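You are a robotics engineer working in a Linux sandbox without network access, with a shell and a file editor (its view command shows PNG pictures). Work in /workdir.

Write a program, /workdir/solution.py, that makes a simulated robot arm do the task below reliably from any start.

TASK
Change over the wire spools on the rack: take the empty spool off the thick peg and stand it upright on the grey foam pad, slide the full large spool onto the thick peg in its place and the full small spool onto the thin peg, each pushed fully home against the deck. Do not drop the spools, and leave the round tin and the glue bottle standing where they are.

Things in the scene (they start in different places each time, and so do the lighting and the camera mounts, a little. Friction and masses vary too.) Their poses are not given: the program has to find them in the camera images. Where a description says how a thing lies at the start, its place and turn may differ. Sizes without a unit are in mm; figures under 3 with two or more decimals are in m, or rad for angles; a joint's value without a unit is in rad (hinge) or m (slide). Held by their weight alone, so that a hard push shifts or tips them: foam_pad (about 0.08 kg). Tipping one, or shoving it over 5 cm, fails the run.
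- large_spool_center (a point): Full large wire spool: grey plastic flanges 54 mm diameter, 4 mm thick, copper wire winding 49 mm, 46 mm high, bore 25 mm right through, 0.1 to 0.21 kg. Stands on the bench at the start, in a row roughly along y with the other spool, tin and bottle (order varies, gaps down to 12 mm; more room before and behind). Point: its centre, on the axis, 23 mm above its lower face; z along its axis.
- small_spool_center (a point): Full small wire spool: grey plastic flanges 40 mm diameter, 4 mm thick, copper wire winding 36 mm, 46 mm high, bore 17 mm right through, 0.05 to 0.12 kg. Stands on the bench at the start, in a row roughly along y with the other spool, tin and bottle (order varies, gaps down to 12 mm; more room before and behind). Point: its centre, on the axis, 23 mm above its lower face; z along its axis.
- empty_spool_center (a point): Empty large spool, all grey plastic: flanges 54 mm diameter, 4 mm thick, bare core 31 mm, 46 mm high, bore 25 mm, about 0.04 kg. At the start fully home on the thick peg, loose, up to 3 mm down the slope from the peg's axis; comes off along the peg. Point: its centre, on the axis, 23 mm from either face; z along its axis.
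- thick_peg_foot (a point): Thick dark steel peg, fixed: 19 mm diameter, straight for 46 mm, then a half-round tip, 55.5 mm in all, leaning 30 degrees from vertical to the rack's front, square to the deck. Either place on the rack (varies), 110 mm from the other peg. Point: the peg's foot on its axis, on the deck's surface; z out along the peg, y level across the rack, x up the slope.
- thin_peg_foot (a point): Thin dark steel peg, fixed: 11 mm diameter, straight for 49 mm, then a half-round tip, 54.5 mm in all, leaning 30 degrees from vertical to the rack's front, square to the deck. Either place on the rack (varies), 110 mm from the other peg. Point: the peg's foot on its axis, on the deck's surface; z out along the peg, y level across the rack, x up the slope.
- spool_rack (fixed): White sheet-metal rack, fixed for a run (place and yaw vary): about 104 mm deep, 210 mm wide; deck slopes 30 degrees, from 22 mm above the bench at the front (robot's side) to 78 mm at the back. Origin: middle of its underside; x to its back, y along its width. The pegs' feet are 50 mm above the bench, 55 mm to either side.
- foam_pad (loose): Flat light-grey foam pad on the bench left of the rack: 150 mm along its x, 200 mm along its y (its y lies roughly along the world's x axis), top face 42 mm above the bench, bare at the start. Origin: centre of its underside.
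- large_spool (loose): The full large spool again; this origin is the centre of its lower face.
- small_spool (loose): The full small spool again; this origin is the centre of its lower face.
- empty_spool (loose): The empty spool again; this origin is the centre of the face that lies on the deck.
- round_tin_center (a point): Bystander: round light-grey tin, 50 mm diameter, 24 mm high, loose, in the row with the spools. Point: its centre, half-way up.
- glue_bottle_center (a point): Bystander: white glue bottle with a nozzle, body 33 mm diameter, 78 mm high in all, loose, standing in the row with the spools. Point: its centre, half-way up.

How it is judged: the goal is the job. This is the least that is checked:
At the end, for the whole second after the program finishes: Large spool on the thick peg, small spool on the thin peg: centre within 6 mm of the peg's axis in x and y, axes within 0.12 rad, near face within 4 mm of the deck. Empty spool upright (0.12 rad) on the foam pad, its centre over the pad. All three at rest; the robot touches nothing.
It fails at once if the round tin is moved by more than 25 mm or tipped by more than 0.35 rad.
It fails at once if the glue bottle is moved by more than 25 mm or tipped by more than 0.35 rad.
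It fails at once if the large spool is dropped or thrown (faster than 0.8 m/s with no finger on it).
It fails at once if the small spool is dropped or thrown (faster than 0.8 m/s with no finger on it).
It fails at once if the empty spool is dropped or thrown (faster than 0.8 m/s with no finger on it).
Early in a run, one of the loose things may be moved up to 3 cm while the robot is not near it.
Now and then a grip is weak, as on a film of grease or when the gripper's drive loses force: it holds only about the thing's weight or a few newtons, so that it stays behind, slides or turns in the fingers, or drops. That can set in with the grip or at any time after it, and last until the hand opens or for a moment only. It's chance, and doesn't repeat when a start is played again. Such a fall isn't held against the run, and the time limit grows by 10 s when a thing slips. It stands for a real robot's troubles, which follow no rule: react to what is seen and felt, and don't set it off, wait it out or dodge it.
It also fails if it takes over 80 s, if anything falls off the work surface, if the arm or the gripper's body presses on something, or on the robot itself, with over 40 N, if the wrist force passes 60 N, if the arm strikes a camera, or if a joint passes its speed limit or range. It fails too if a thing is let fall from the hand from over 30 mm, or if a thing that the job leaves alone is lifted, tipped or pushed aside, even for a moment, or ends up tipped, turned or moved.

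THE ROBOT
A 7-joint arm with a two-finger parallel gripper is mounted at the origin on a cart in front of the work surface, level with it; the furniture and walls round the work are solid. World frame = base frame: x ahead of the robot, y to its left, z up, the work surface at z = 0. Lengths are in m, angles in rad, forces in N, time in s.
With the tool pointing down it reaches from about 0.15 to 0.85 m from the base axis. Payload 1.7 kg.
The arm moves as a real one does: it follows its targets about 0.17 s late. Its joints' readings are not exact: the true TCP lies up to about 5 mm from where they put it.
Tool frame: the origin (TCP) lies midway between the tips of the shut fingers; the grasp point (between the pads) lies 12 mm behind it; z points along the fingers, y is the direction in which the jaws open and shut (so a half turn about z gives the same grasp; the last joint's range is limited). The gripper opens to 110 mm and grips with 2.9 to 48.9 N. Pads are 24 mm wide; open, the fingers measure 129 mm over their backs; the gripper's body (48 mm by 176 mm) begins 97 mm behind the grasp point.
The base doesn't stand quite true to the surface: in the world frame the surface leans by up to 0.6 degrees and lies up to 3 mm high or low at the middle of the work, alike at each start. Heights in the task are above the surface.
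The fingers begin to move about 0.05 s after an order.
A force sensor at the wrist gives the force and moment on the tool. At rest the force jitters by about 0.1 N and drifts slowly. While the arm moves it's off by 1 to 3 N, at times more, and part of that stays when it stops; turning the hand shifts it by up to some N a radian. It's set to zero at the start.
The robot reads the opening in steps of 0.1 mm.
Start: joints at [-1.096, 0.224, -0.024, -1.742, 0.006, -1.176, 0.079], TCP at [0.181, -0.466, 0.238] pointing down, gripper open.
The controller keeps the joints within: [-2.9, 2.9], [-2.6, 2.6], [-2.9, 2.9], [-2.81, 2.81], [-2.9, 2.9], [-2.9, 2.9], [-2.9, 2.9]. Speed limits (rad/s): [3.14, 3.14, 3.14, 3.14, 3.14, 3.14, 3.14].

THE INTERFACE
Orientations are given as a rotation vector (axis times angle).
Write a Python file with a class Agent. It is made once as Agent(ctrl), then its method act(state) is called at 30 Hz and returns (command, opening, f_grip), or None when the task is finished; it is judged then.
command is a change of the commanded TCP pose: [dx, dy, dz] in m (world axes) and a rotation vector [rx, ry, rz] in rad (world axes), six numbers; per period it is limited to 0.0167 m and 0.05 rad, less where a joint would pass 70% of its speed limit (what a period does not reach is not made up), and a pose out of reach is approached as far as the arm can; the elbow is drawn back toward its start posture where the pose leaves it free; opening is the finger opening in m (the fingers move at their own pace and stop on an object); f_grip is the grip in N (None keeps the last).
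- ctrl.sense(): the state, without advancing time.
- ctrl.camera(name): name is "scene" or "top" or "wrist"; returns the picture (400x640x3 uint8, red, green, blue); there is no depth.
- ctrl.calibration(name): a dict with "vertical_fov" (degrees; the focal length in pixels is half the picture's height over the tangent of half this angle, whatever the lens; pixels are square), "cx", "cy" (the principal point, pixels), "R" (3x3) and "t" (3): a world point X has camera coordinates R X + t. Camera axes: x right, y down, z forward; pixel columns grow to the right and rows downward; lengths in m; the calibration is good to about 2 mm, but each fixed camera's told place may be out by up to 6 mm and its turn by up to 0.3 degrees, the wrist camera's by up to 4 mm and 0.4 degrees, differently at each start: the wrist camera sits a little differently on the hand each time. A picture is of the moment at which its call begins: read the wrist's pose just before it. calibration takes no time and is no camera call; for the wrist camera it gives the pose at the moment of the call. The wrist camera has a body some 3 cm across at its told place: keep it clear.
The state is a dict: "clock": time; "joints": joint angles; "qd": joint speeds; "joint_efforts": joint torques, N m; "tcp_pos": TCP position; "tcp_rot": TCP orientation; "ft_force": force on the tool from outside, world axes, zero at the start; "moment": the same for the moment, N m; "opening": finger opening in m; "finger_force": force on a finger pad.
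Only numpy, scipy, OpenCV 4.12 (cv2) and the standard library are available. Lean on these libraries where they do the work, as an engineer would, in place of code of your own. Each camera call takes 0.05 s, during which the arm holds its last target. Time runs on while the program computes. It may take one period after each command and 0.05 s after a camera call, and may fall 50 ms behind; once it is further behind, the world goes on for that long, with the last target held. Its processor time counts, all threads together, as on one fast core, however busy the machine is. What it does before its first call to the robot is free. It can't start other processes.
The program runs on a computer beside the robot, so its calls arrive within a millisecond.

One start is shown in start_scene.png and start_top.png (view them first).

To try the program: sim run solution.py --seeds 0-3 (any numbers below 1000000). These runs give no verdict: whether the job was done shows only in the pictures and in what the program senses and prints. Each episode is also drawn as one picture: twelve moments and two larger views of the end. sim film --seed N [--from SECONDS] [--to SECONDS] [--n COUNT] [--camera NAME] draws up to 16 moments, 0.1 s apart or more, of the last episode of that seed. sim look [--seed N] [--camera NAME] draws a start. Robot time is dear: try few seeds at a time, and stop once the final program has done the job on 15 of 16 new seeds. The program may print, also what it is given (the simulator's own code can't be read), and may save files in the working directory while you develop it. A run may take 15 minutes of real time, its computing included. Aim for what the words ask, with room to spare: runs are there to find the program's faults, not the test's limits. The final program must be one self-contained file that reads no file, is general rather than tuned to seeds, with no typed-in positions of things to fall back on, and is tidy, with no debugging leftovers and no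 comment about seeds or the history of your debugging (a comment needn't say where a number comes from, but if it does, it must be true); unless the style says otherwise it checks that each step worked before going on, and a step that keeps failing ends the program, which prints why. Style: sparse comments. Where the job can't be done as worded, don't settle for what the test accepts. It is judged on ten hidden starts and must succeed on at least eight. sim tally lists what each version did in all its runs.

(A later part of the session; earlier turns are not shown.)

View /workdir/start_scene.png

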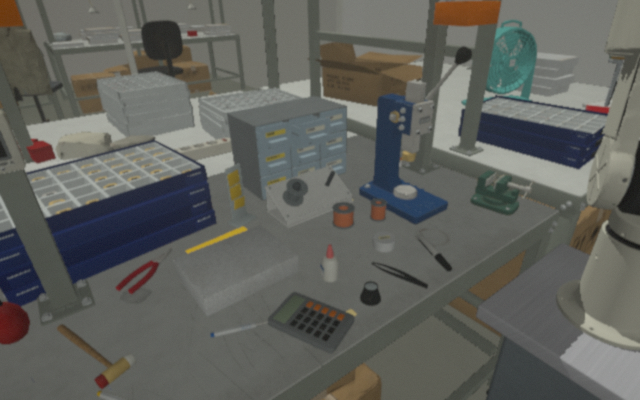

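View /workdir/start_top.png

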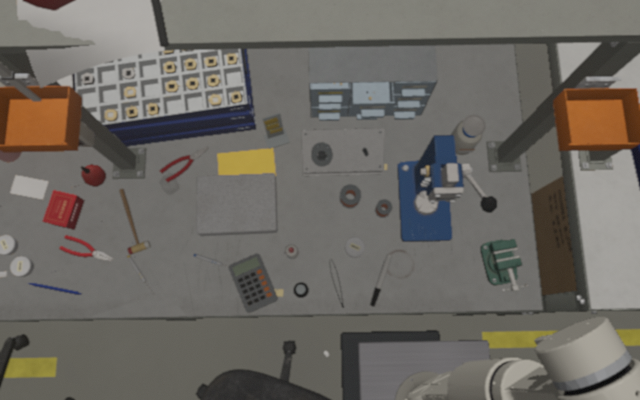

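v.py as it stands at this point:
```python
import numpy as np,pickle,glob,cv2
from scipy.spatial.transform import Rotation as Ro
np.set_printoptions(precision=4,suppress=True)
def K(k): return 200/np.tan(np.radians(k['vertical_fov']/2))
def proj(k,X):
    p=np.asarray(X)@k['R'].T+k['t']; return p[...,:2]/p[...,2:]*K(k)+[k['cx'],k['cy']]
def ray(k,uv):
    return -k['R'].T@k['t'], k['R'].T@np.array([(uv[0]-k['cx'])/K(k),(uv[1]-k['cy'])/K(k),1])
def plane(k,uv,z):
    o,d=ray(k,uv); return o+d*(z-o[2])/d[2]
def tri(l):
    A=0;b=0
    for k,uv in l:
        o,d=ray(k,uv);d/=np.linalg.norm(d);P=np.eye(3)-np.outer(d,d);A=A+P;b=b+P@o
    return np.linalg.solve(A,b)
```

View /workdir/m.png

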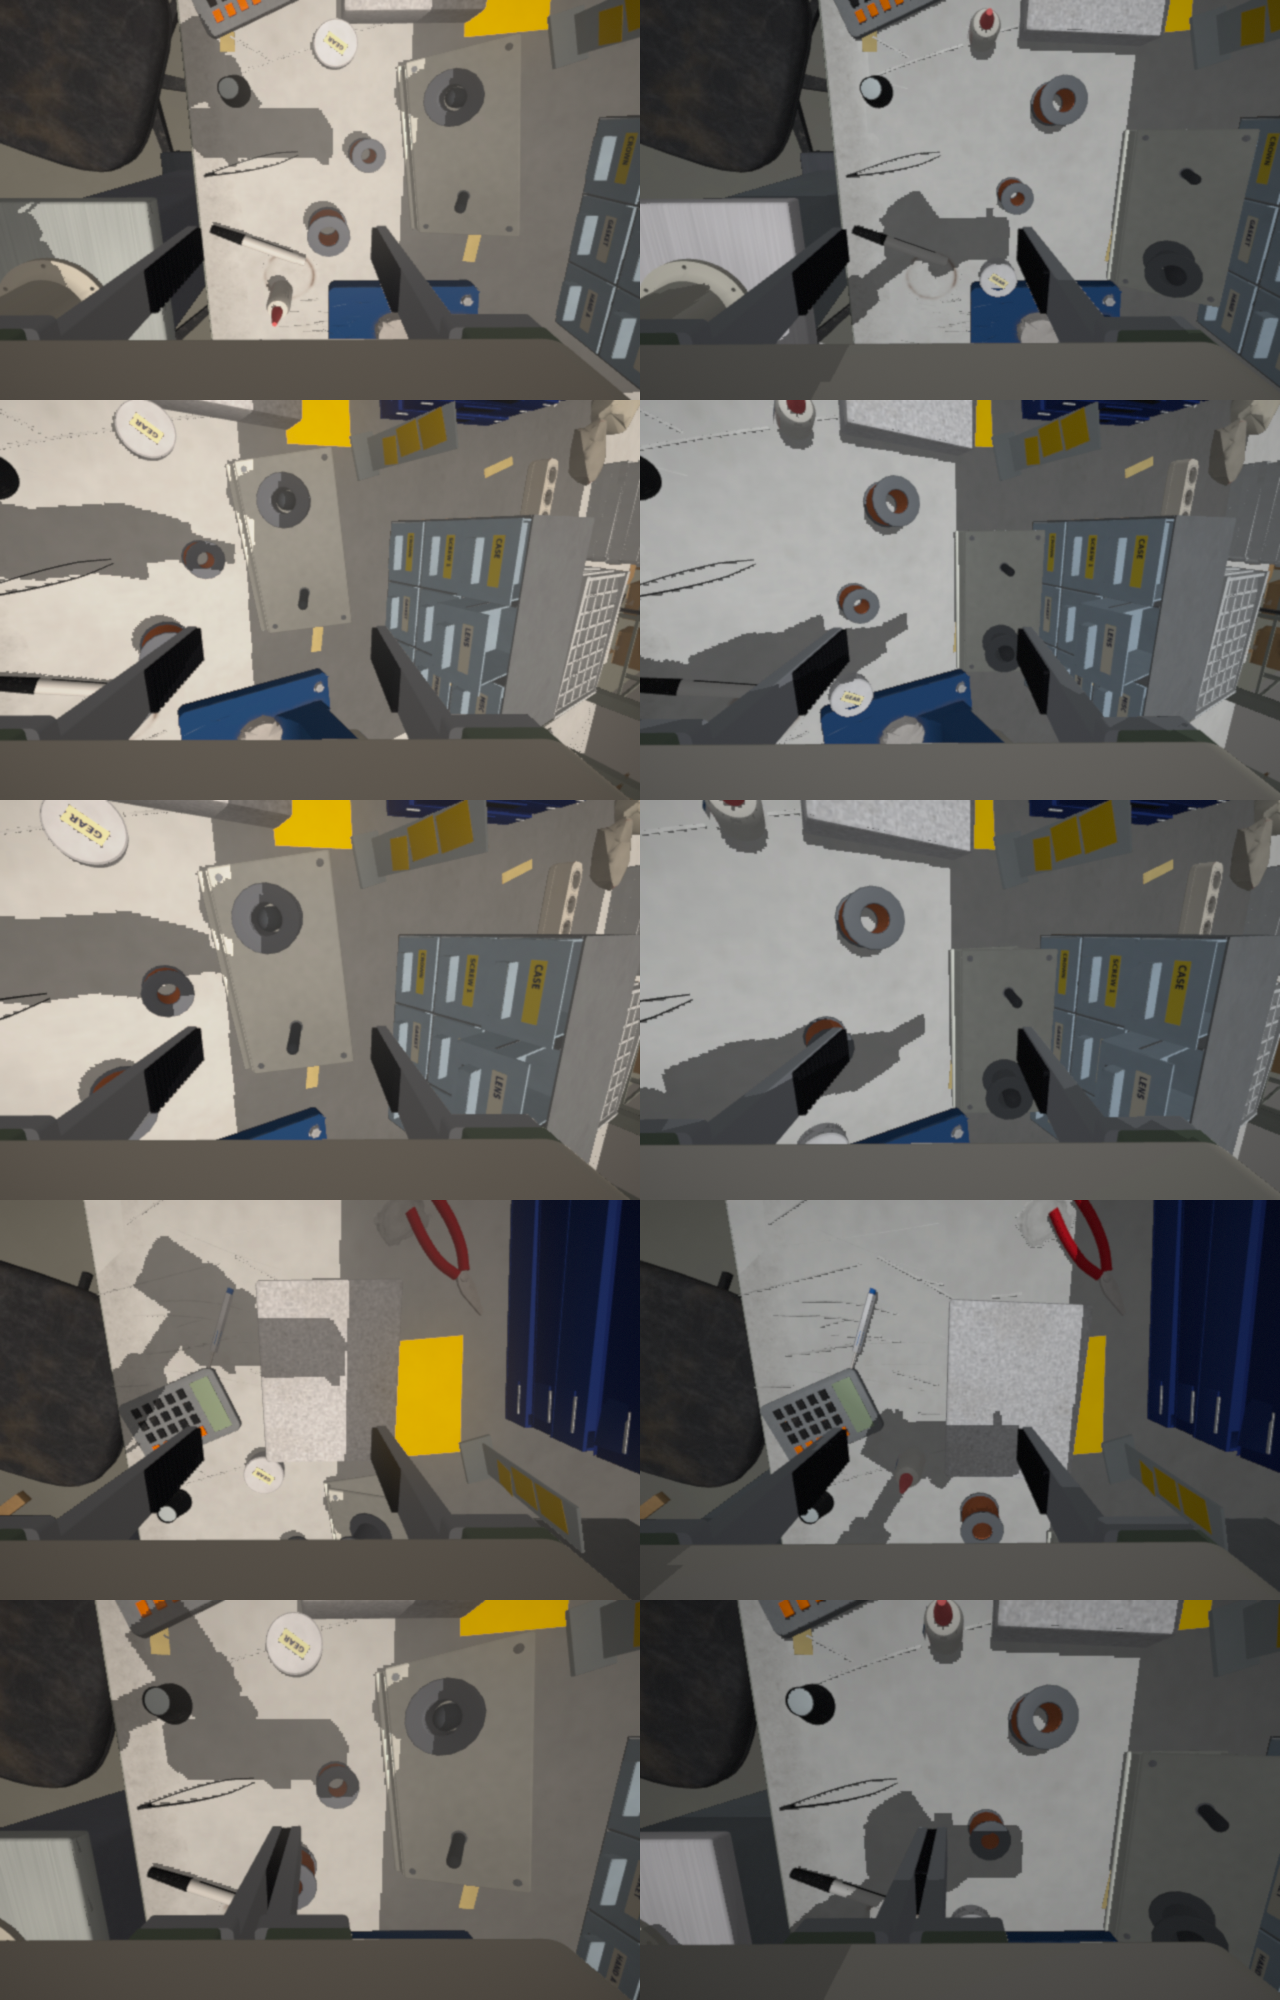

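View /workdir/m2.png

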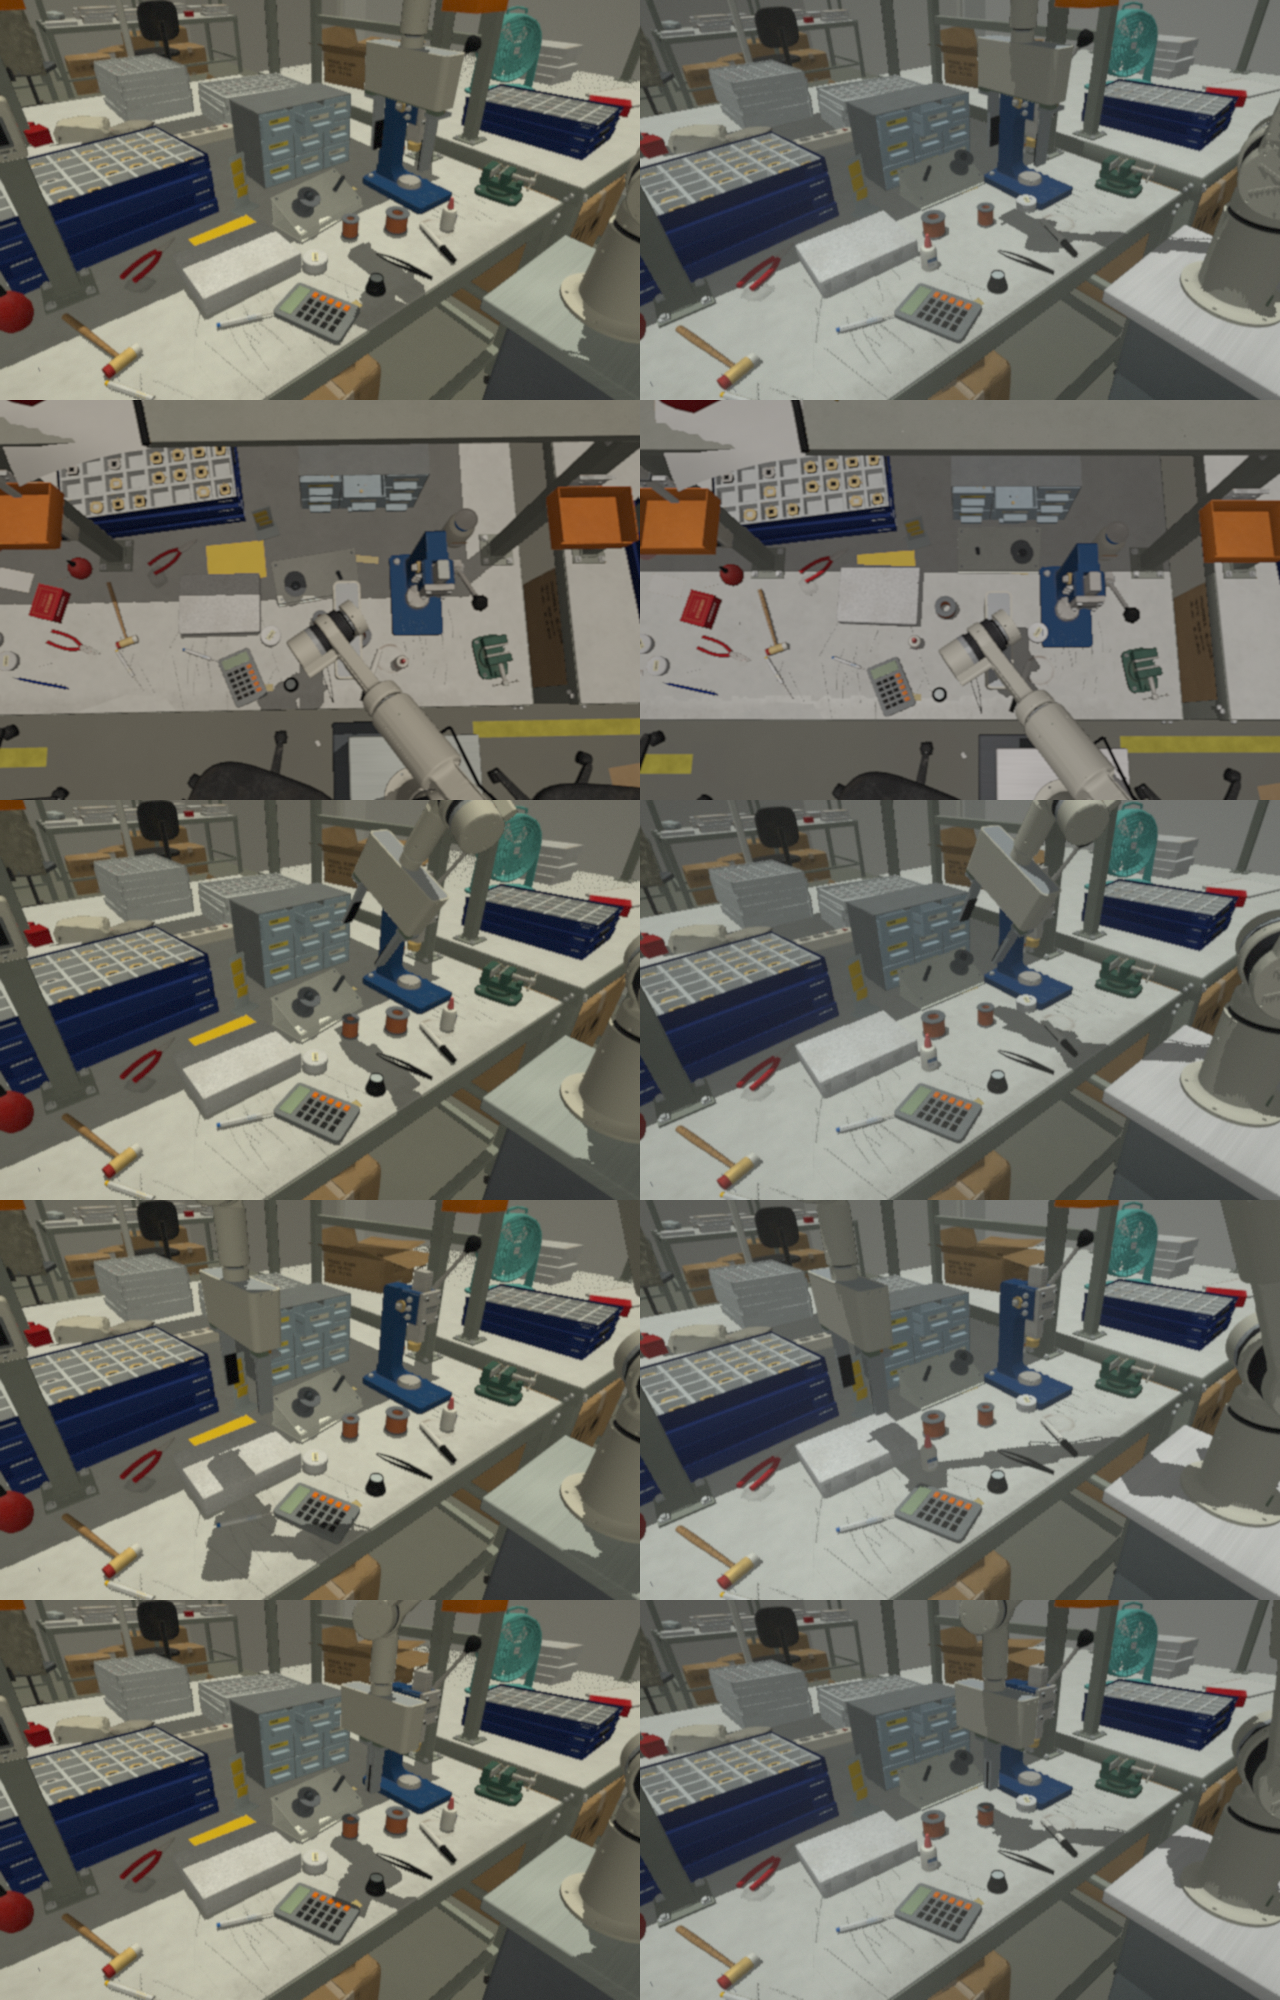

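```bash
cd /workdir; for s in 0 4 5 3; do sim look --seed $s --camera scene; done; python3 -c "
from v import *
L=[pickle.load(open(f,'rb'))[0] for f in sorted(glob.glob('d/p1*'))]
z=lambda im,x,y,w,h,S:cv2.resize(im[y:y+h,x:x+w],None,fx=S,fy=S,interpolation=cv2.INTER_CUBIC)
W=[[p[1][...,::-1] for p in l if p[0]=='wrist'] for l in L]
r=[z(cv2.imread(f'pics/look_{i}.png'),260,140,200,140,4) for i in (8,9,10,11)]
cv2.imwrite('m.png',np.vstack([np.hstack(r[:2]),np.hstack(r[2:]),np.hstack([z(W[1][1],130,210,200,140,4),z(W[0][2],130,210,200,140,4)])]))
"
```

View /workdir/m.png

```text
picture: /workdir/pics/look_8.png
picture: /workdir/pics/look_9.png
picture: /workdir/pics/look_10.png
picture: /workdir/pics/look_11.png
```

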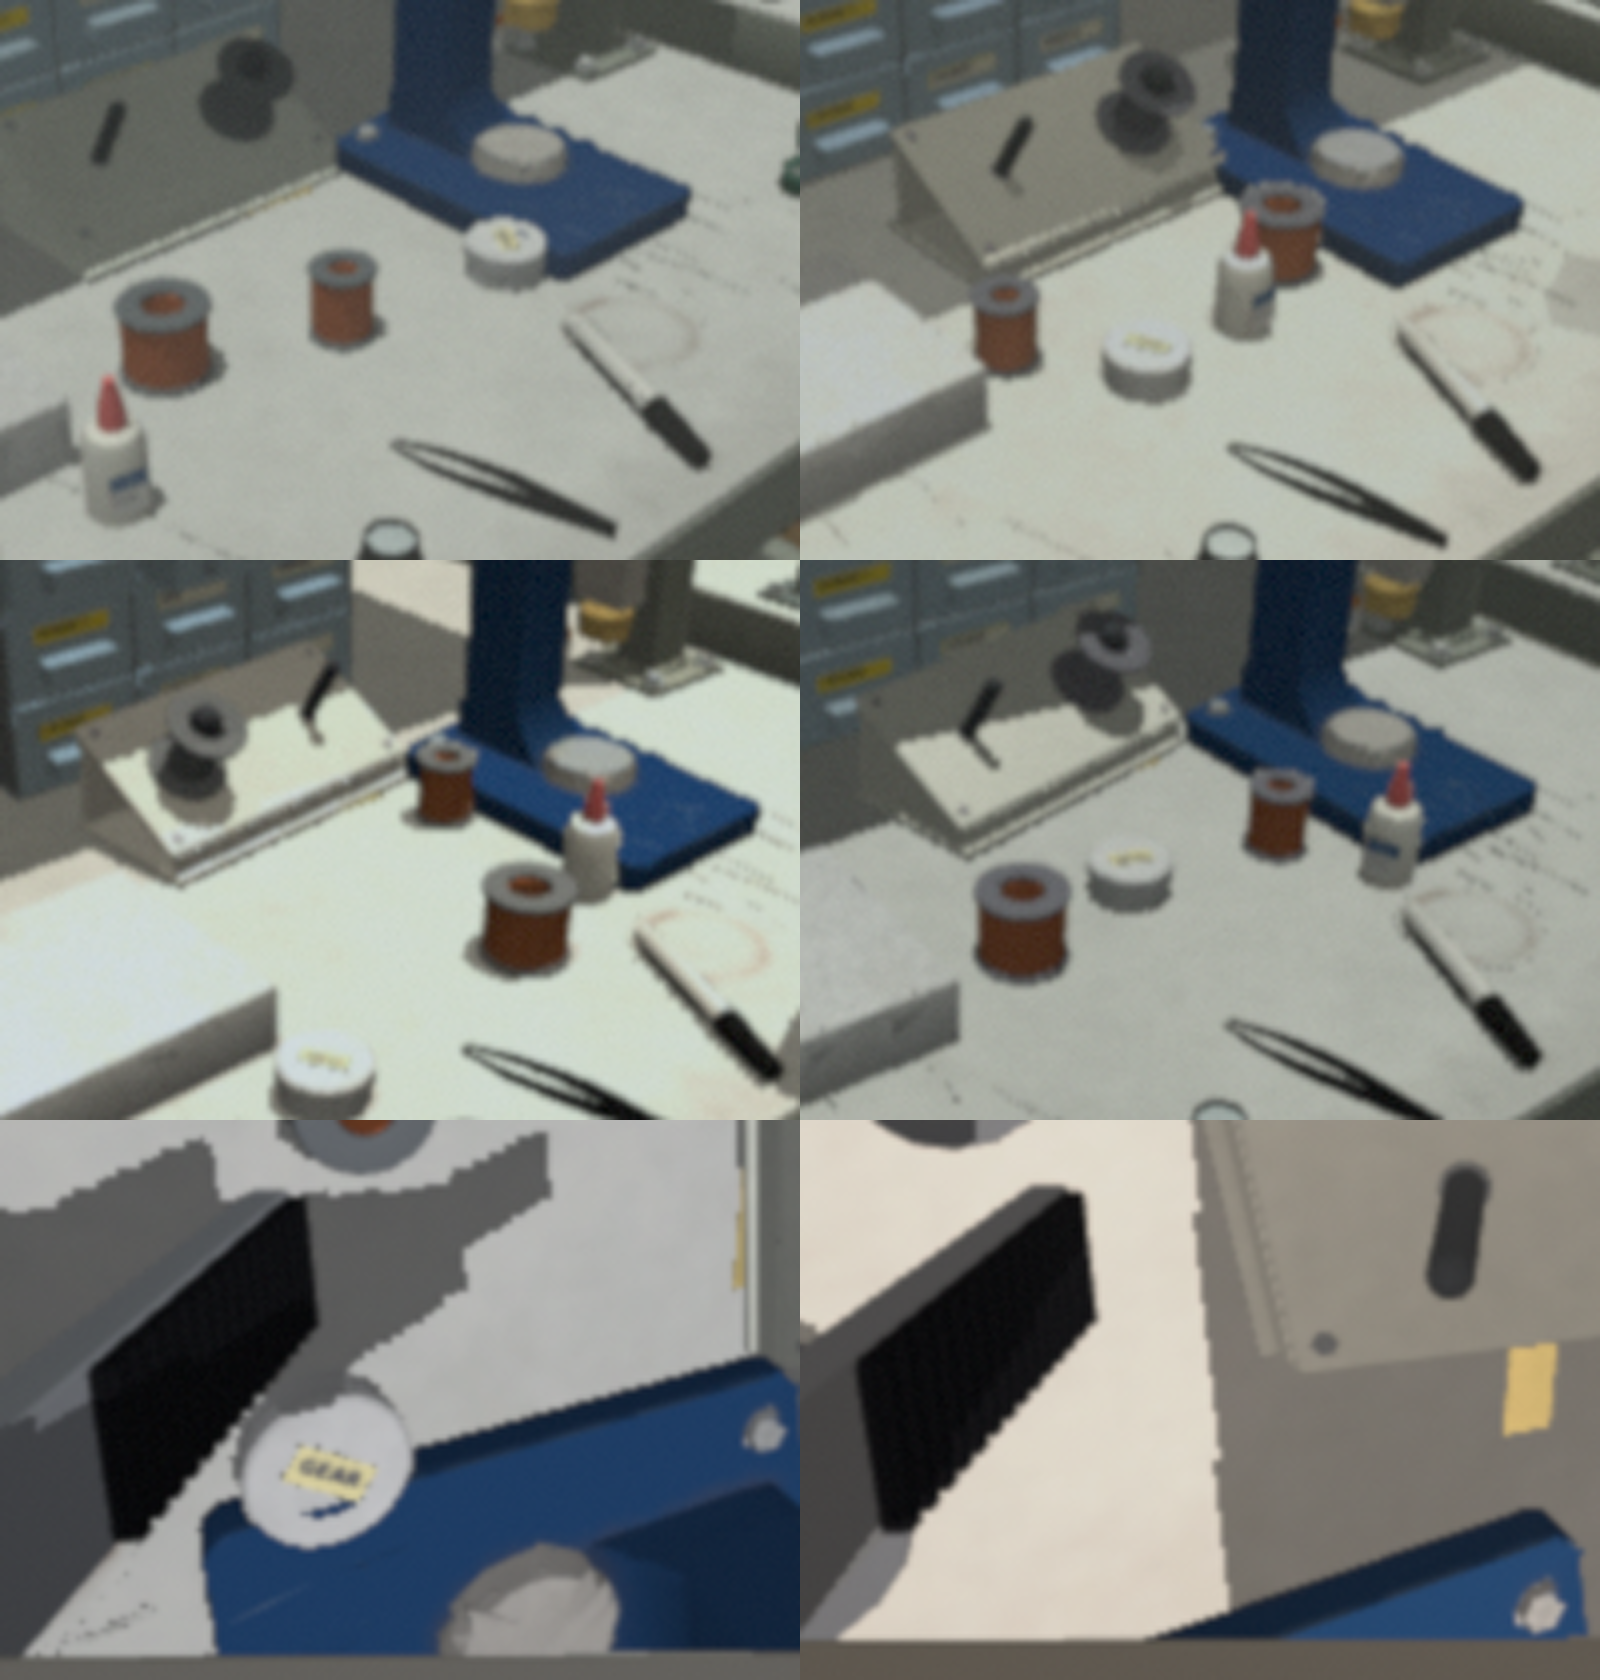

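```bash
cd /workdir; cat > kin.py <<'E'
from v import *
from scipy.optimize import least_squares
log=pickle.load(open(sorted(glob.glob('d/p1*'))[0],'rb'))[1]
Q=np.array([l[0]['joints'] for l in log])[::4];P=np.array([l[0]['tcp_pos'] for l in log])[::4];Rr=Ro.from_rotvec(np.array([l[0]['tcp_rot'] for l in log])[::4])
import itertools
best=[]
for sg in itertools.product((1,-1),repeat=7):
    R=Ro.identity(len(Q));Rs=[]
    for i in range(7):
        Rs.append(R.as_matrix());R=R*Ro.from_rotvec(np.outer(Q[:,i]*sg[i],[0,1,0] if i%2 else [0,0,1]))
    Rs.append(R.as_matrix())
    E=(R.inv()*Rr);e=(E*E.mean().inv()).magnitude().max();best.append((e,sg,E.mean().as_rotvec(),Rs))
best.sort(key=lambda b:b[0]);print([b[:3] for b in best[:2]])
Rs=best[0][3]
A=np.concatenate([Rs[0][:,:,2:],Rs[2],Rs[4],Rs[6],Rs[3][:,:,:2],Rs[5][:,:,:2]],2).reshape(-1,14)
x,*_=np.linalg.lstsq(A,P.ravel(),rcond=1e-5);print(x,np.abs(A@x-P.ravel()).max())
# lag
for i in range(0,70,4): print(round(log[i][0]['clock'],3),log[i][0]['tcp_pos'],log[i][1],log[i][0]['ft_force'])
print([(round(l[0]['clock'],2),l[0]['opening']) for l in log[-52::4]])
L=[pickle.load(open(f,'rb'))[0] for f in sorted(glob.glob('d/p1*'))]
for l in L:
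  n,im,k,st=[p for p in l if p[0]=='wrist'][2]
  R=Ro.from_rotvec(st['tcp_rot']).as_matrix();kt=dict(k,R=k['R']@R,t=k['t']+k['R']@st['tcp_pos'])
  print(-kt['R'].T@kt['t'])
  g=im.astype(float).sum(2)
  def sub(u):
    d=np.abs(np.diff(g[330:352,u-3:u+4].mean(1)));i=d[1:-1].argmax()+1;return round(330.5+(d[i-1:i+2]*np.arange(i-1,i+2)).sum()/d[i-1:i+2].sum(),2)
  print([sub(u) for u in range(10,520,40)])
cv2.imwrite('m.png',np.vstack([cv2.resize([p for p in l if p[0]=='wrist'][j][1][215:345,130:430,::-1],None,fx=5,fy=5,interpolation=cv2.INTER_CUBIC) for l,j in ((L[0],2),(L[1],0),(L[0],4))]))
E
python3 kin.py
```

View /workdir/m.png

```text
[(np.float64(1.644747815210998e-15), (1, 1, 1, -1, 1, -1, 1), array([0.    , 0.    , 3.1416])), (np.float64(0.4351884470862713), (1, 1, -1, -1, 1, -1, 1), array([-0.0928,  0.0212,  2.778 ]))]
[ 0.2548 -0.      0.0707  0.4864 -0.     -0.0346  0.425  -0.     -0.0219
  0.3274  0.     -0.0346  0.     -0.0219] 2.886579864025407e-15
0.0 [ 0.1806 -0.4659  0.2382] None [0. 0. 0.]
0.233 [ 0.1806 -0.4658  0.2384] [ 0.1826 -0.4587  0.2383] [ 0.3151 -0.4887 -0.0899]
0.367 [ 0.1817 -0.4599  0.2385] [ 0.188  -0.4388  0.2384] [-0.5836 -0.9503 -0.0835]
0.5 [ 0.1868 -0.4421  0.2384] [ 0.1961 -0.4087  0.2385] [-0.2115  0.8234  0.7937]
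0.633 [ 0.1947 -0.4144  0.2388] [ 0.2064 -0.371   0.2387] [-0.7105 -0.0677 -1.3555]
0.767 [ 0.2047 -0.3786  0.2392] [ 0.218  -0.3283  0.2389] [ 0.3689  0.8547 -0.8303]
0.9 [ 0.2159 -0.3376  0.2396] [ 0.2303 -0.283   0.2391] [-0.0798  0.4827  0.0092]
1.033 [ 0.2285 -0.2934  0.24  ] [ 0.2426 -0.2376  0.2393] [-0.9702 -0.82    1.6737]
1.167 [ 0.241  -0.2485  0.2402] [ 0.2542 -0.1949  0.2395] [-1.6044 -0.4786 -1.9548]
1.3 [ 0.2527 -0.2055  0.2404] [ 0.2645 -0.1572  0.2397] [-0.4334  0.6289  2.0113]
1.433 [ 0.263  -0.1671  0.2406] [ 0.2726 -0.1271  0.2399] [ 3.0182  2.4007 -1.7883]
1.567 [ 0.2713 -0.1356  0.2406] [ 0.278  -0.1072  0.24  ] [ 0.0129  1.6788 -0.5898]
1.7 [ 0.2769 -0.1137  0.2407] [ 0.28 -0.1   0.24] [-0.4652  0.6153 -0.4175]
1.833 [ 0.2798 -0.1026  0.2406] [ 0.2816 -0.0945  0.2392] [0.1186 0.9535 0.7963]
1.967 [ 0.2814 -0.0953  0.2401] [ 0.2859 -0.0793  0.237 ] [-0.1795  1.08    0.4603]
2.1 [ 0.2848 -0.0827  0.238 ] [ 0.2925 -0.0562  0.2337] [-0.048   0.2914 -0.1312]
2.233 [ 0.291  -0.0622  0.235 ] [ 0.3007 -0.0274  0.2296] [ 2.1313  0.8143 -0.6724]
2.367 [ 0.2991 -0.035   0.2312] [0.3101 0.0053 0.225 ] [0.8213 0.9276 0.653 ]
[(8.0, 0.109984), (8.23, 0.109984), (8.37, 0.097664), (8.5, 0.07672), (8.63, 0.055328), (8.77, 0.033824), (8.9, 0.01232), (9.03, 0.000896), (9.17, 0.000448), (9.3, 0.000448), (9.43, 0.000448), (9.57, 0.000448), (9.7, 0.000448)]
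[ 0.0717  0.0186 -0.1792]
[np.float64(340.25), np.float64(339.74), np.float64(339.75), np.float64(339.68), np.float64(339.63), np.float64(339.42), np.float64(339.23), np.float64(339.34), np.float64(338.7), np.float64(338.56), np.float64(339.29), np.float64(338.55), np.float64(338.5)]
[ 0.0717  0.0186 -0.1792]
[np.float64(344.55), np.float64(344.71), np.float64(344.49), np.float64(344.31), np.float64(343.59), np.float64(342.56), np.float64(343.4), np.float64(342.27), np.float64(343.35), np.float64(343.65), np.float64(343.38), np.float64(342.44), np.float64(341.71)]
```

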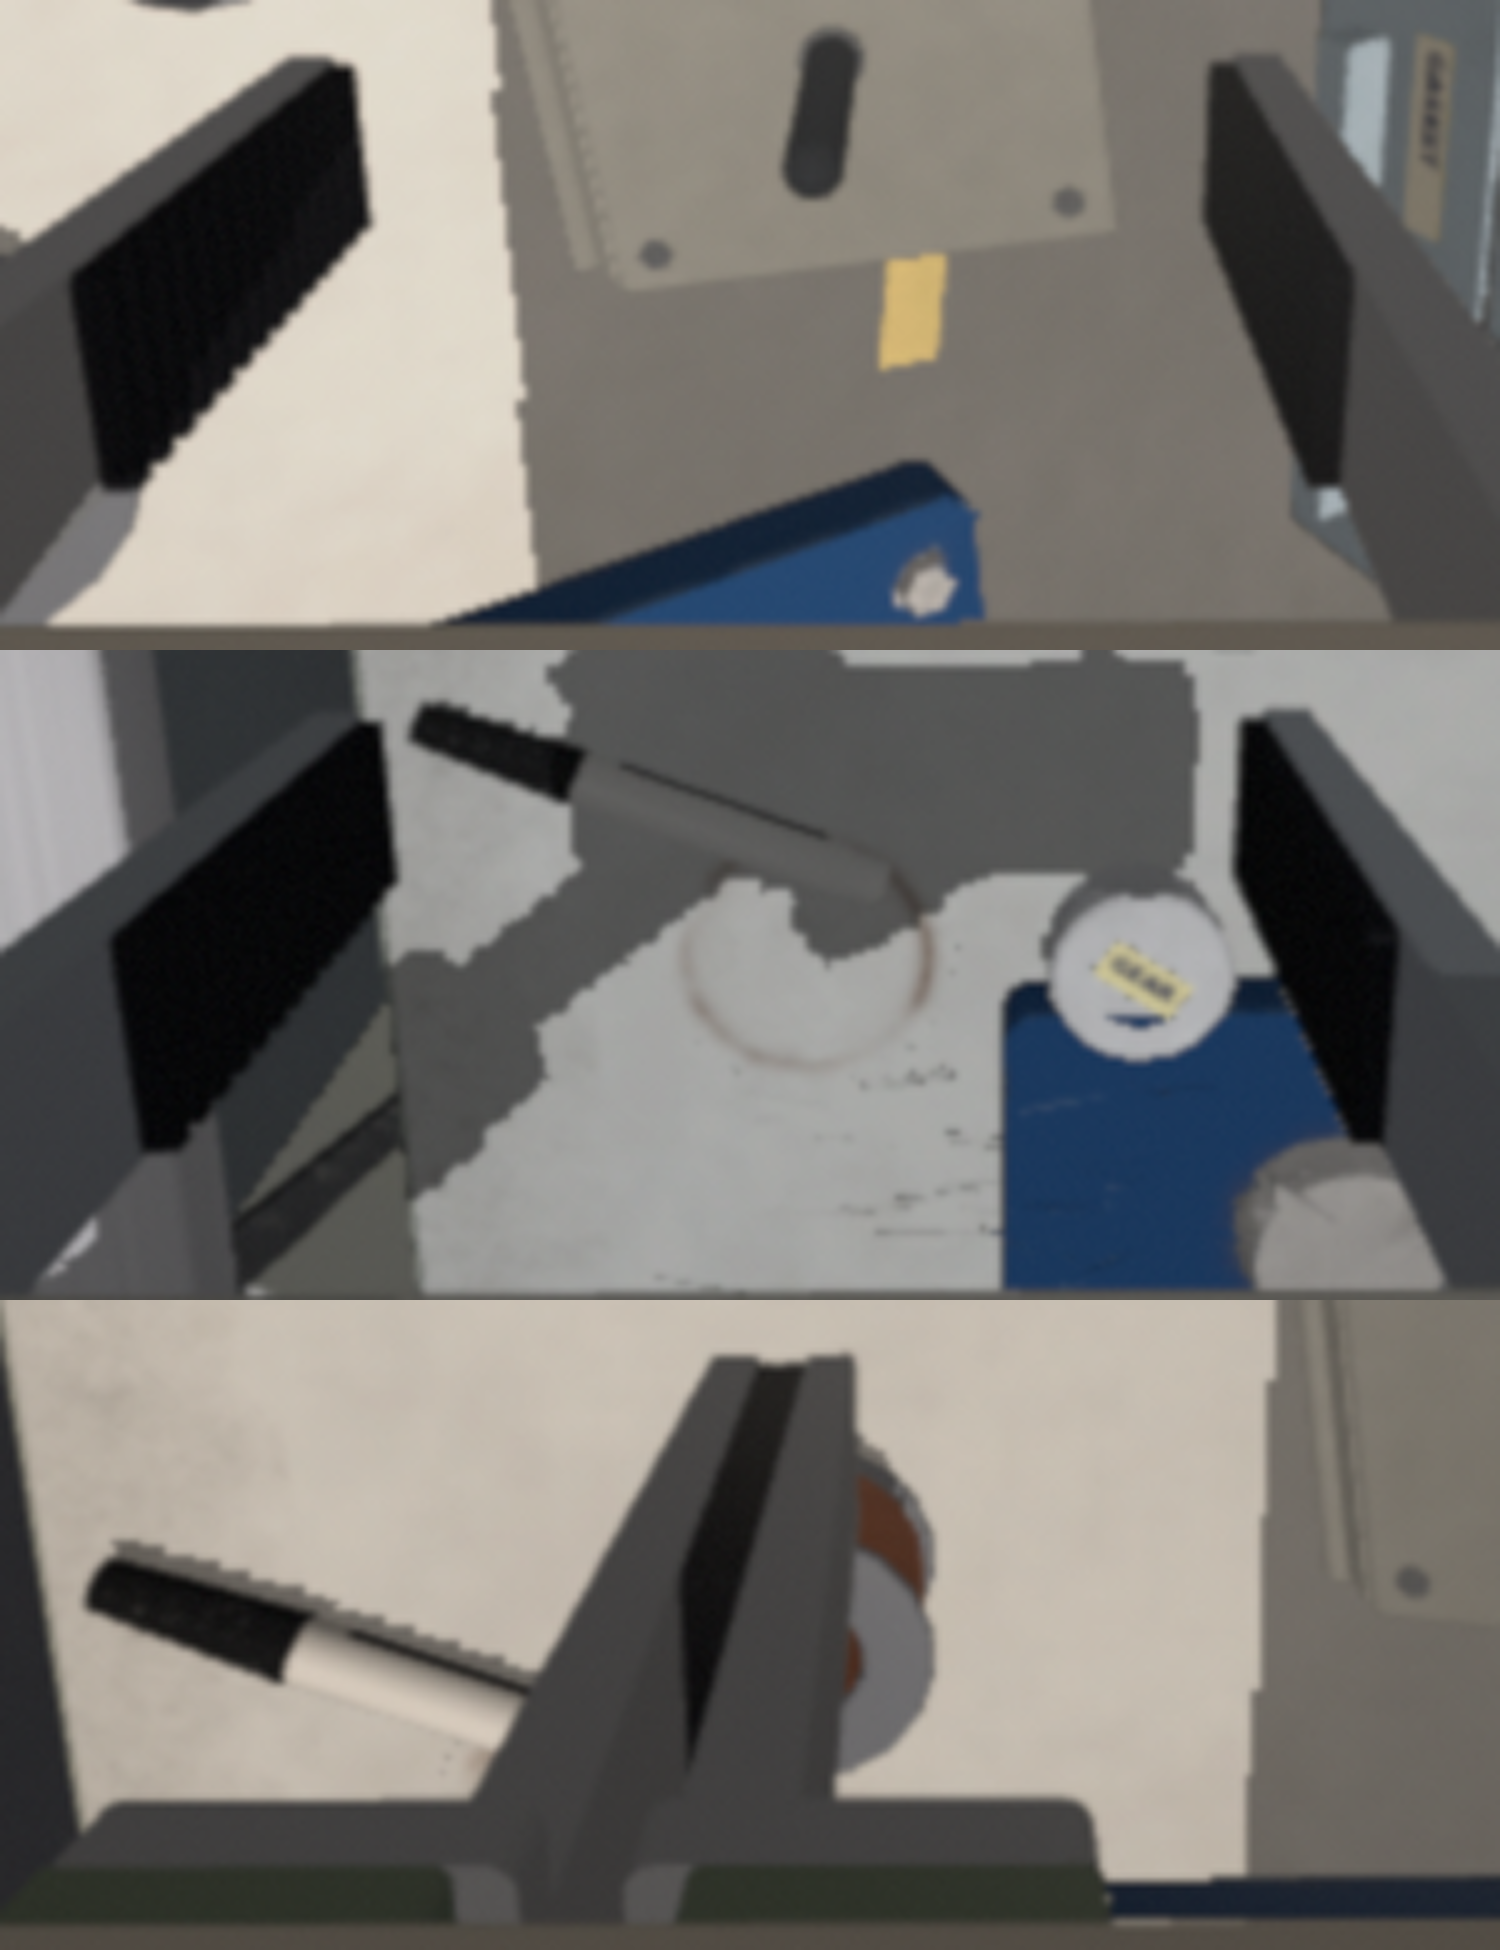

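```bash
cd /workdir; cat > g.py <<'E'
from v import *
from scipy.optimize import least_squares
L=[pickle.load(open(f,'rb'))[0] for f in sorted(glob.glob('d/p1*'))]
n,im,k,st=[p for p in L[0] if p[0]=='wrist'][2]
R=Ro.from_rotvec(st['tcp_rot']).as_matrix();kt=dict(k,R=k['R']@R,t=k['t']+k['R']@st['tcp_pos'])
U=np.array([[(353,68),(372,224),(70,280),(104,488),(1211,65),(1203,218),(1354,270),(1340,485)],[(380,72),(397,231),(110,290),(143,501),(1241,70),(1233,225),(1398,280),(1383,492)]])/5-.5+[130,215]
def f(x):
    X=np.array([(a*x[0],s*.055,z) for s in(-1,1) for z in(0,-x[1]) for a in(1,-1)])
    r=[]
    for i in range(2):
        d=x[2+6*i:8+6*i];c=-kt['R'].T@kt['t']+d[:3];Rc=Ro.from_rotvec(d[3:]).as_matrix()@kt['R']
        r+=[(proj(dict(k,R=Rc,t=-Rc@c),X)-U[i]).ravel()/.3,d[:3]/.002,d[3:]/.004]
    return np.concatenate(r)
s=least_squares(f,np.r_[.012,.045,np.zeros(12)]);print(s.x,s.fun*.3)
cv2.imwrite('m.png',np.hstack([cv2.resize([p for p in l if p[0]=='wrist'][2][1][20:330,x:x+200,::-1],None,fx=4,fy=4,interpolation=cv2.INTER_CUBIC) for l,x in ((L[0],180),(L[1],280))]))
E
python3 g.py; for s in $(seq 6 25); do sim look --seed $s --camera top >/dev/null; done; python3 -c "
import cv2,numpy as np
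ims=[cv2.imread(f'pics/look_{i}.png') for i in range(12,32)]
cv2.imwrite('m2.png',np.vstack([np.hstack([cv2.resize(i[100:300,170:470],None,fx=1.6,fy=1.6,interpolation=cv2.INTER_CUBIC) for i in ims[k:k+4]]) for k in range(0,20,4)]))"
```

View /workdir/m.png

View /workdir/m2.png

```text
[ 0.0103  0.0607 -0.0057  0.0004  0.002  -0.037  -0.0108 -0.0033 -0.0051
 -0.0034  0.0027 -0.0364 -0.0116 -0.0044] [-0.2202 -0.3739 -1.2957 -1.1067  1.0226 -0.1554  0.035   1.3198  1.013
 -0.4136  1.4237 -0.7296 -0.9498  0.4872 -0.7554  0.2    -0.8596  0.0603
  0.2951 -2.7718 -0.8068 -0.2494 -0.2121  0.0728 -0.9686 -1.2003  0.9149
 -0.0461 -0.0561  0.9379  0.8995 -0.3747  1.1979 -1.0424 -0.8316  0.2467
 -0.7082  0.6465 -0.7657 -0.5088  0.403  -2.7333 -0.8692 -0.3299]
```

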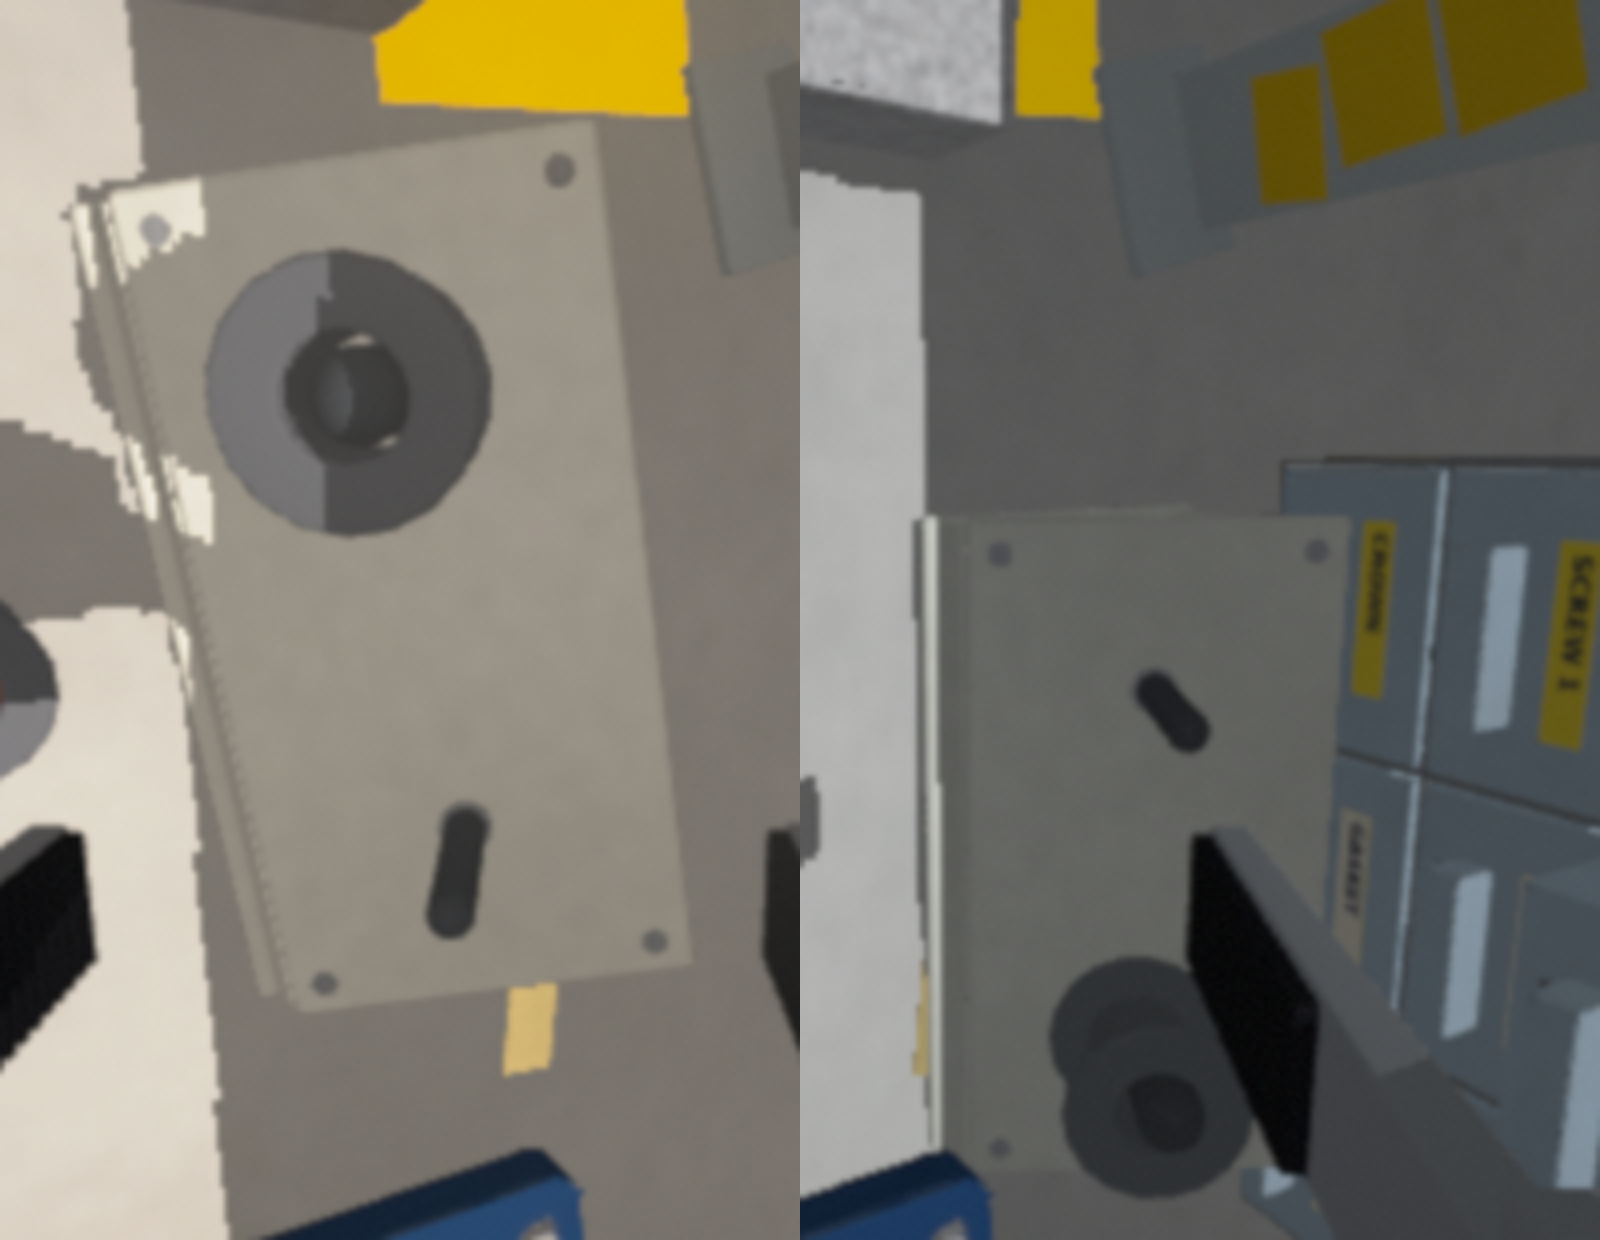

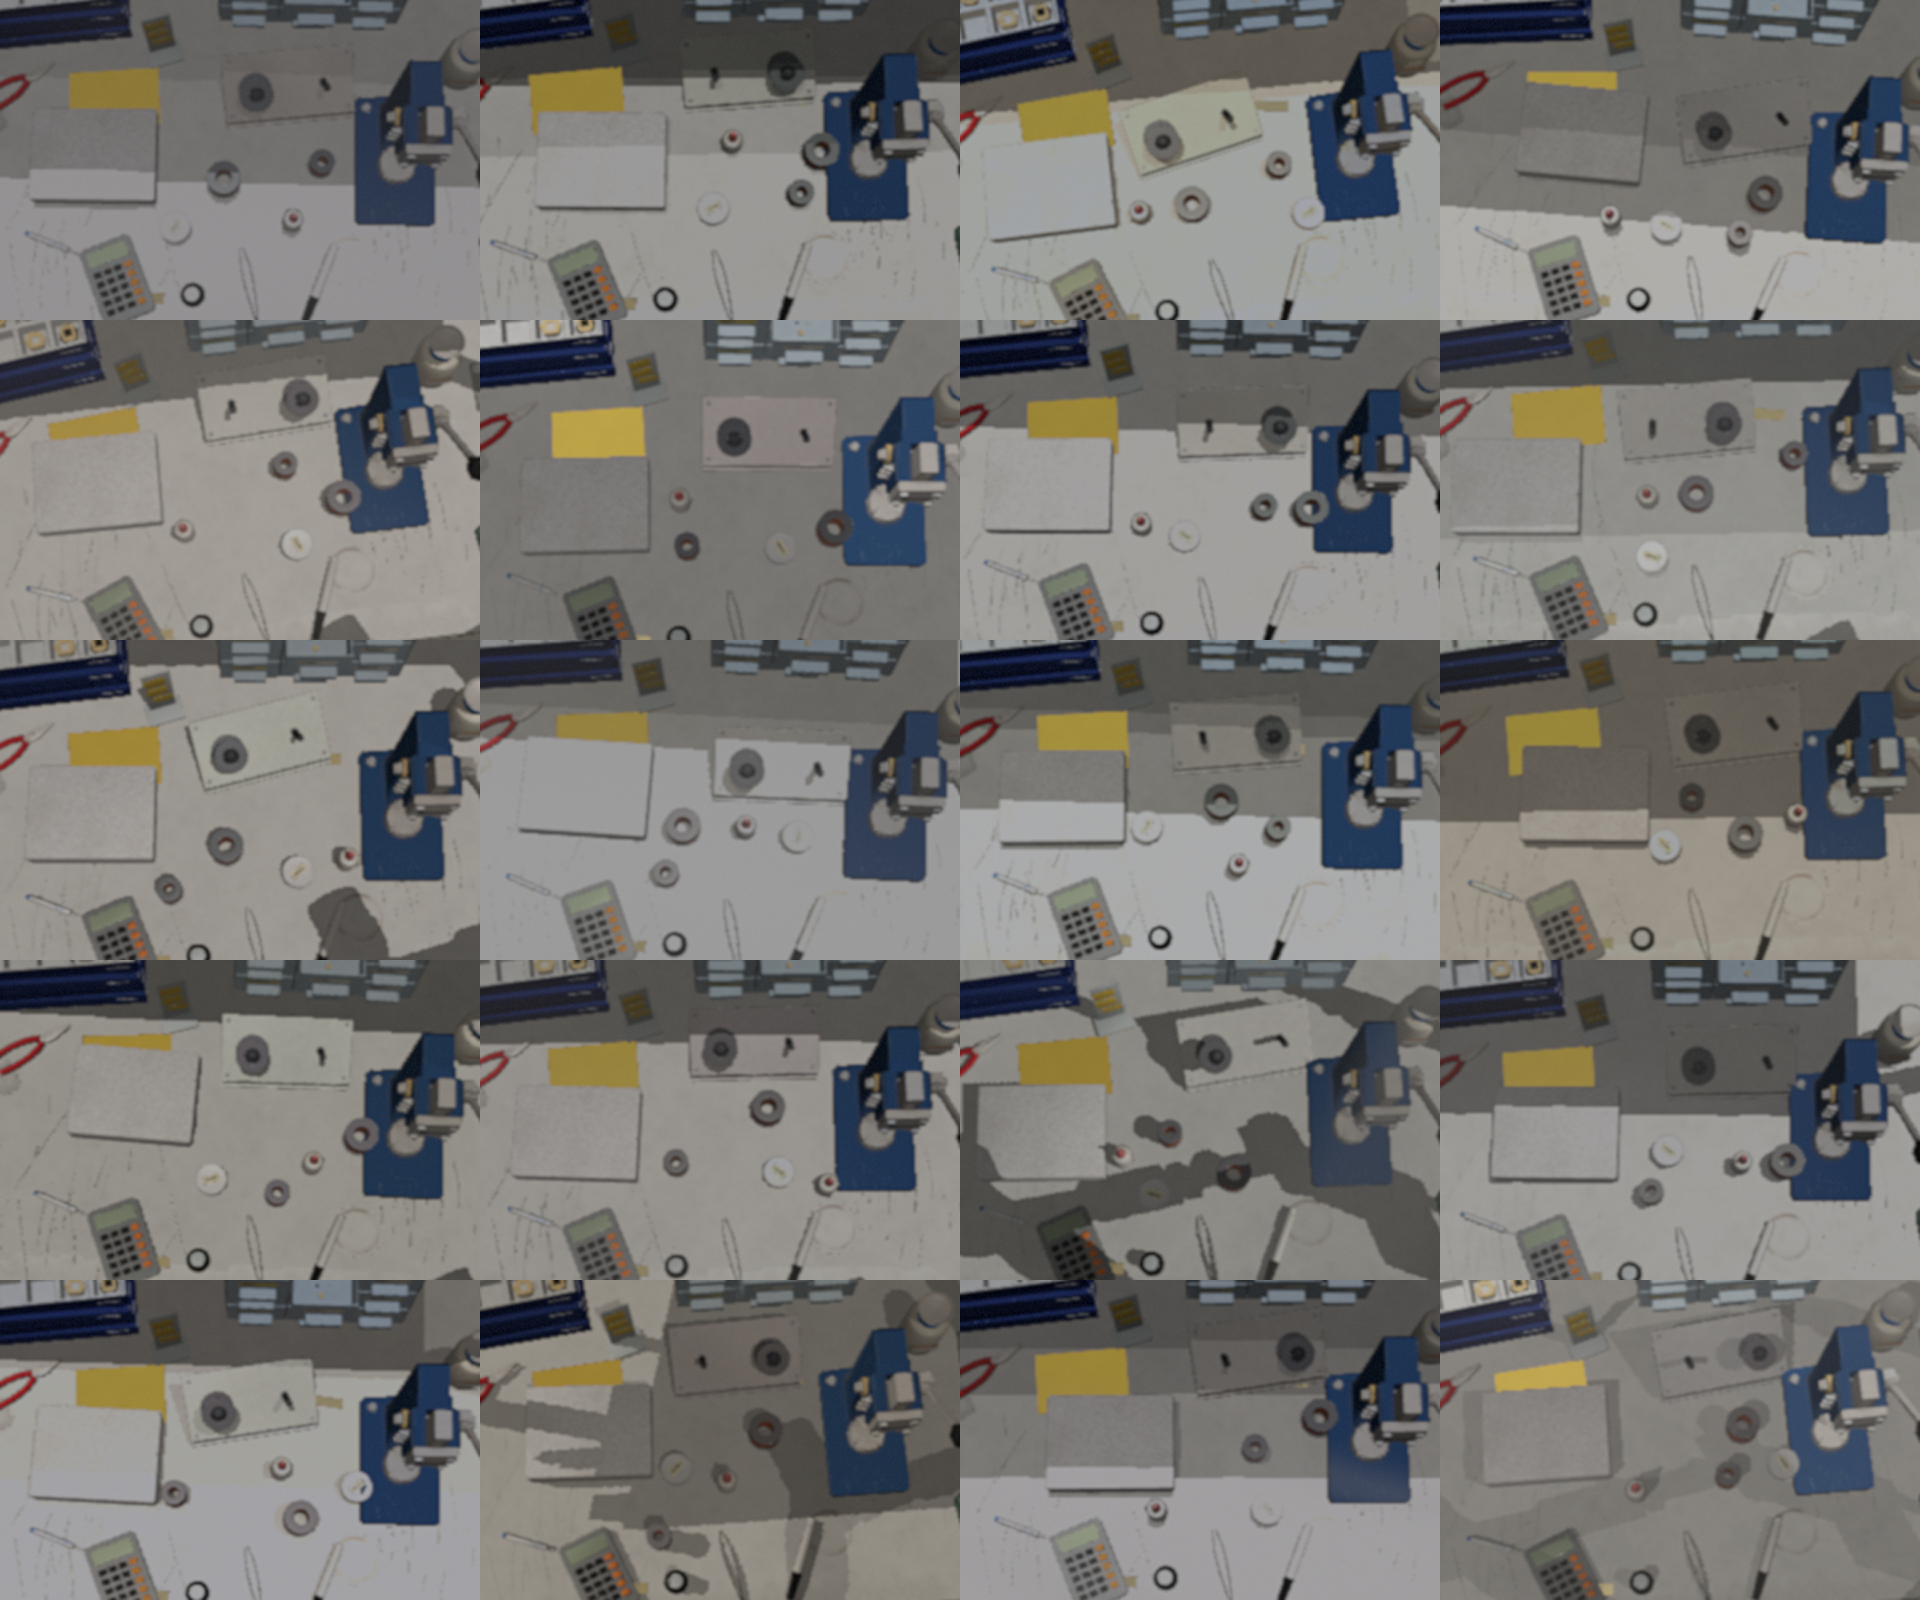

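```bash
cd /workdir; cat >> g.py <<'E'
for u in U:
  for j,p in enumerate(u):
    o,d=ray(kt,p);y=-.055 if j<4 else .055;print(np.round(1000*(o+d*(y-o[1])/d[1]),1),end='')
  print()
def f(x):
    X=np.array([(a*w,s*(.055+dy),z) for s in(-1,1) for z,w,dy in((x[0],x[1],0),(x[2],x[3],0)) for a in(1,-1)])
    r=[]
    for i in range(2):
        d=x[5+6*i:11+6*i];c=-kt['R'].T@kt['t']+d[:3];Rc=Ro.from_rotvec(d[3:]).as_matrix()@kt['R']
        r+=[(proj(dict(k,R=Rc,t=-Rc@c),X)-U[i]).ravel()/.3,d[:3]/.002,d[3:]/.004]
    return np.concatenate(r)
s=least_squares(f,np.r_[0,.012,-.045,.012,0,np.zeros(12)]);print(s.x,s.fun*.3)
E
python3 g.py | tail -12
```

```text
 -0.4136  1.4237 -0.7296 -0.9498  0.4872 -0.7554  0.2    -0.8596  0.0603
  0.2951 -2.7718 -0.8068 -0.2494 -0.2121  0.0728 -0.9686 -1.2003  0.9149
 -0.0461 -0.0561  0.9379  0.8995 -0.3747  1.1979 -1.0424 -0.8316  0.2467
 -0.7082  0.6465 -0.7657 -0.5088  0.403  -2.7333 -0.8692 -0.3299]
[ 11.1 -55.  -10.1][-10.2 -55.   -9.3][ 13.4 -55.  -68.8][ -6.6 -55.  -68.7][ 3.7 55.  11.9][-19.7  55.   12.5][  9.9  55.  -60.2][-11.8  55.  -60.9]
[  7.7 -55.   -2.2][-14.8 -55.   -1.9][  9.7 -55.  -63.7][-11.5 -55.  -63.7][10.1 55.  -7.9][-10.9  55.   -8. ][ 15.2  55.  -72.1][ -4.   55.  -72.7]
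[-0.0022  0.0106 -0.063   0.0102 -0.2874 -0.0058  0.0004 -0.0004 -0.0377
 -0.0108 -0.0033 -0.0052 -0.0034  0.0004 -0.0372 -0.0116 -0.0044] [-0.2124 -0.7595 -1.2314 -0.7303  1.0265  0.1173 -0.0548  1.0572  1.0086
 -0.797   1.3945 -0.3566 -0.9405  0.7547 -0.7046 -0.0653 -0.876   0.0587
 -0.0539 -2.828  -0.8105 -0.2497 -0.2051 -0.3135 -0.9068 -0.8228  0.918
  0.2261 -0.144   0.6744  0.8943 -0.7584  1.166  -0.6679 -0.8228  0.5141
 -0.653   0.3811 -0.7825 -0.5101  0.0539 -2.791  -0.8721 -0.3301]
```

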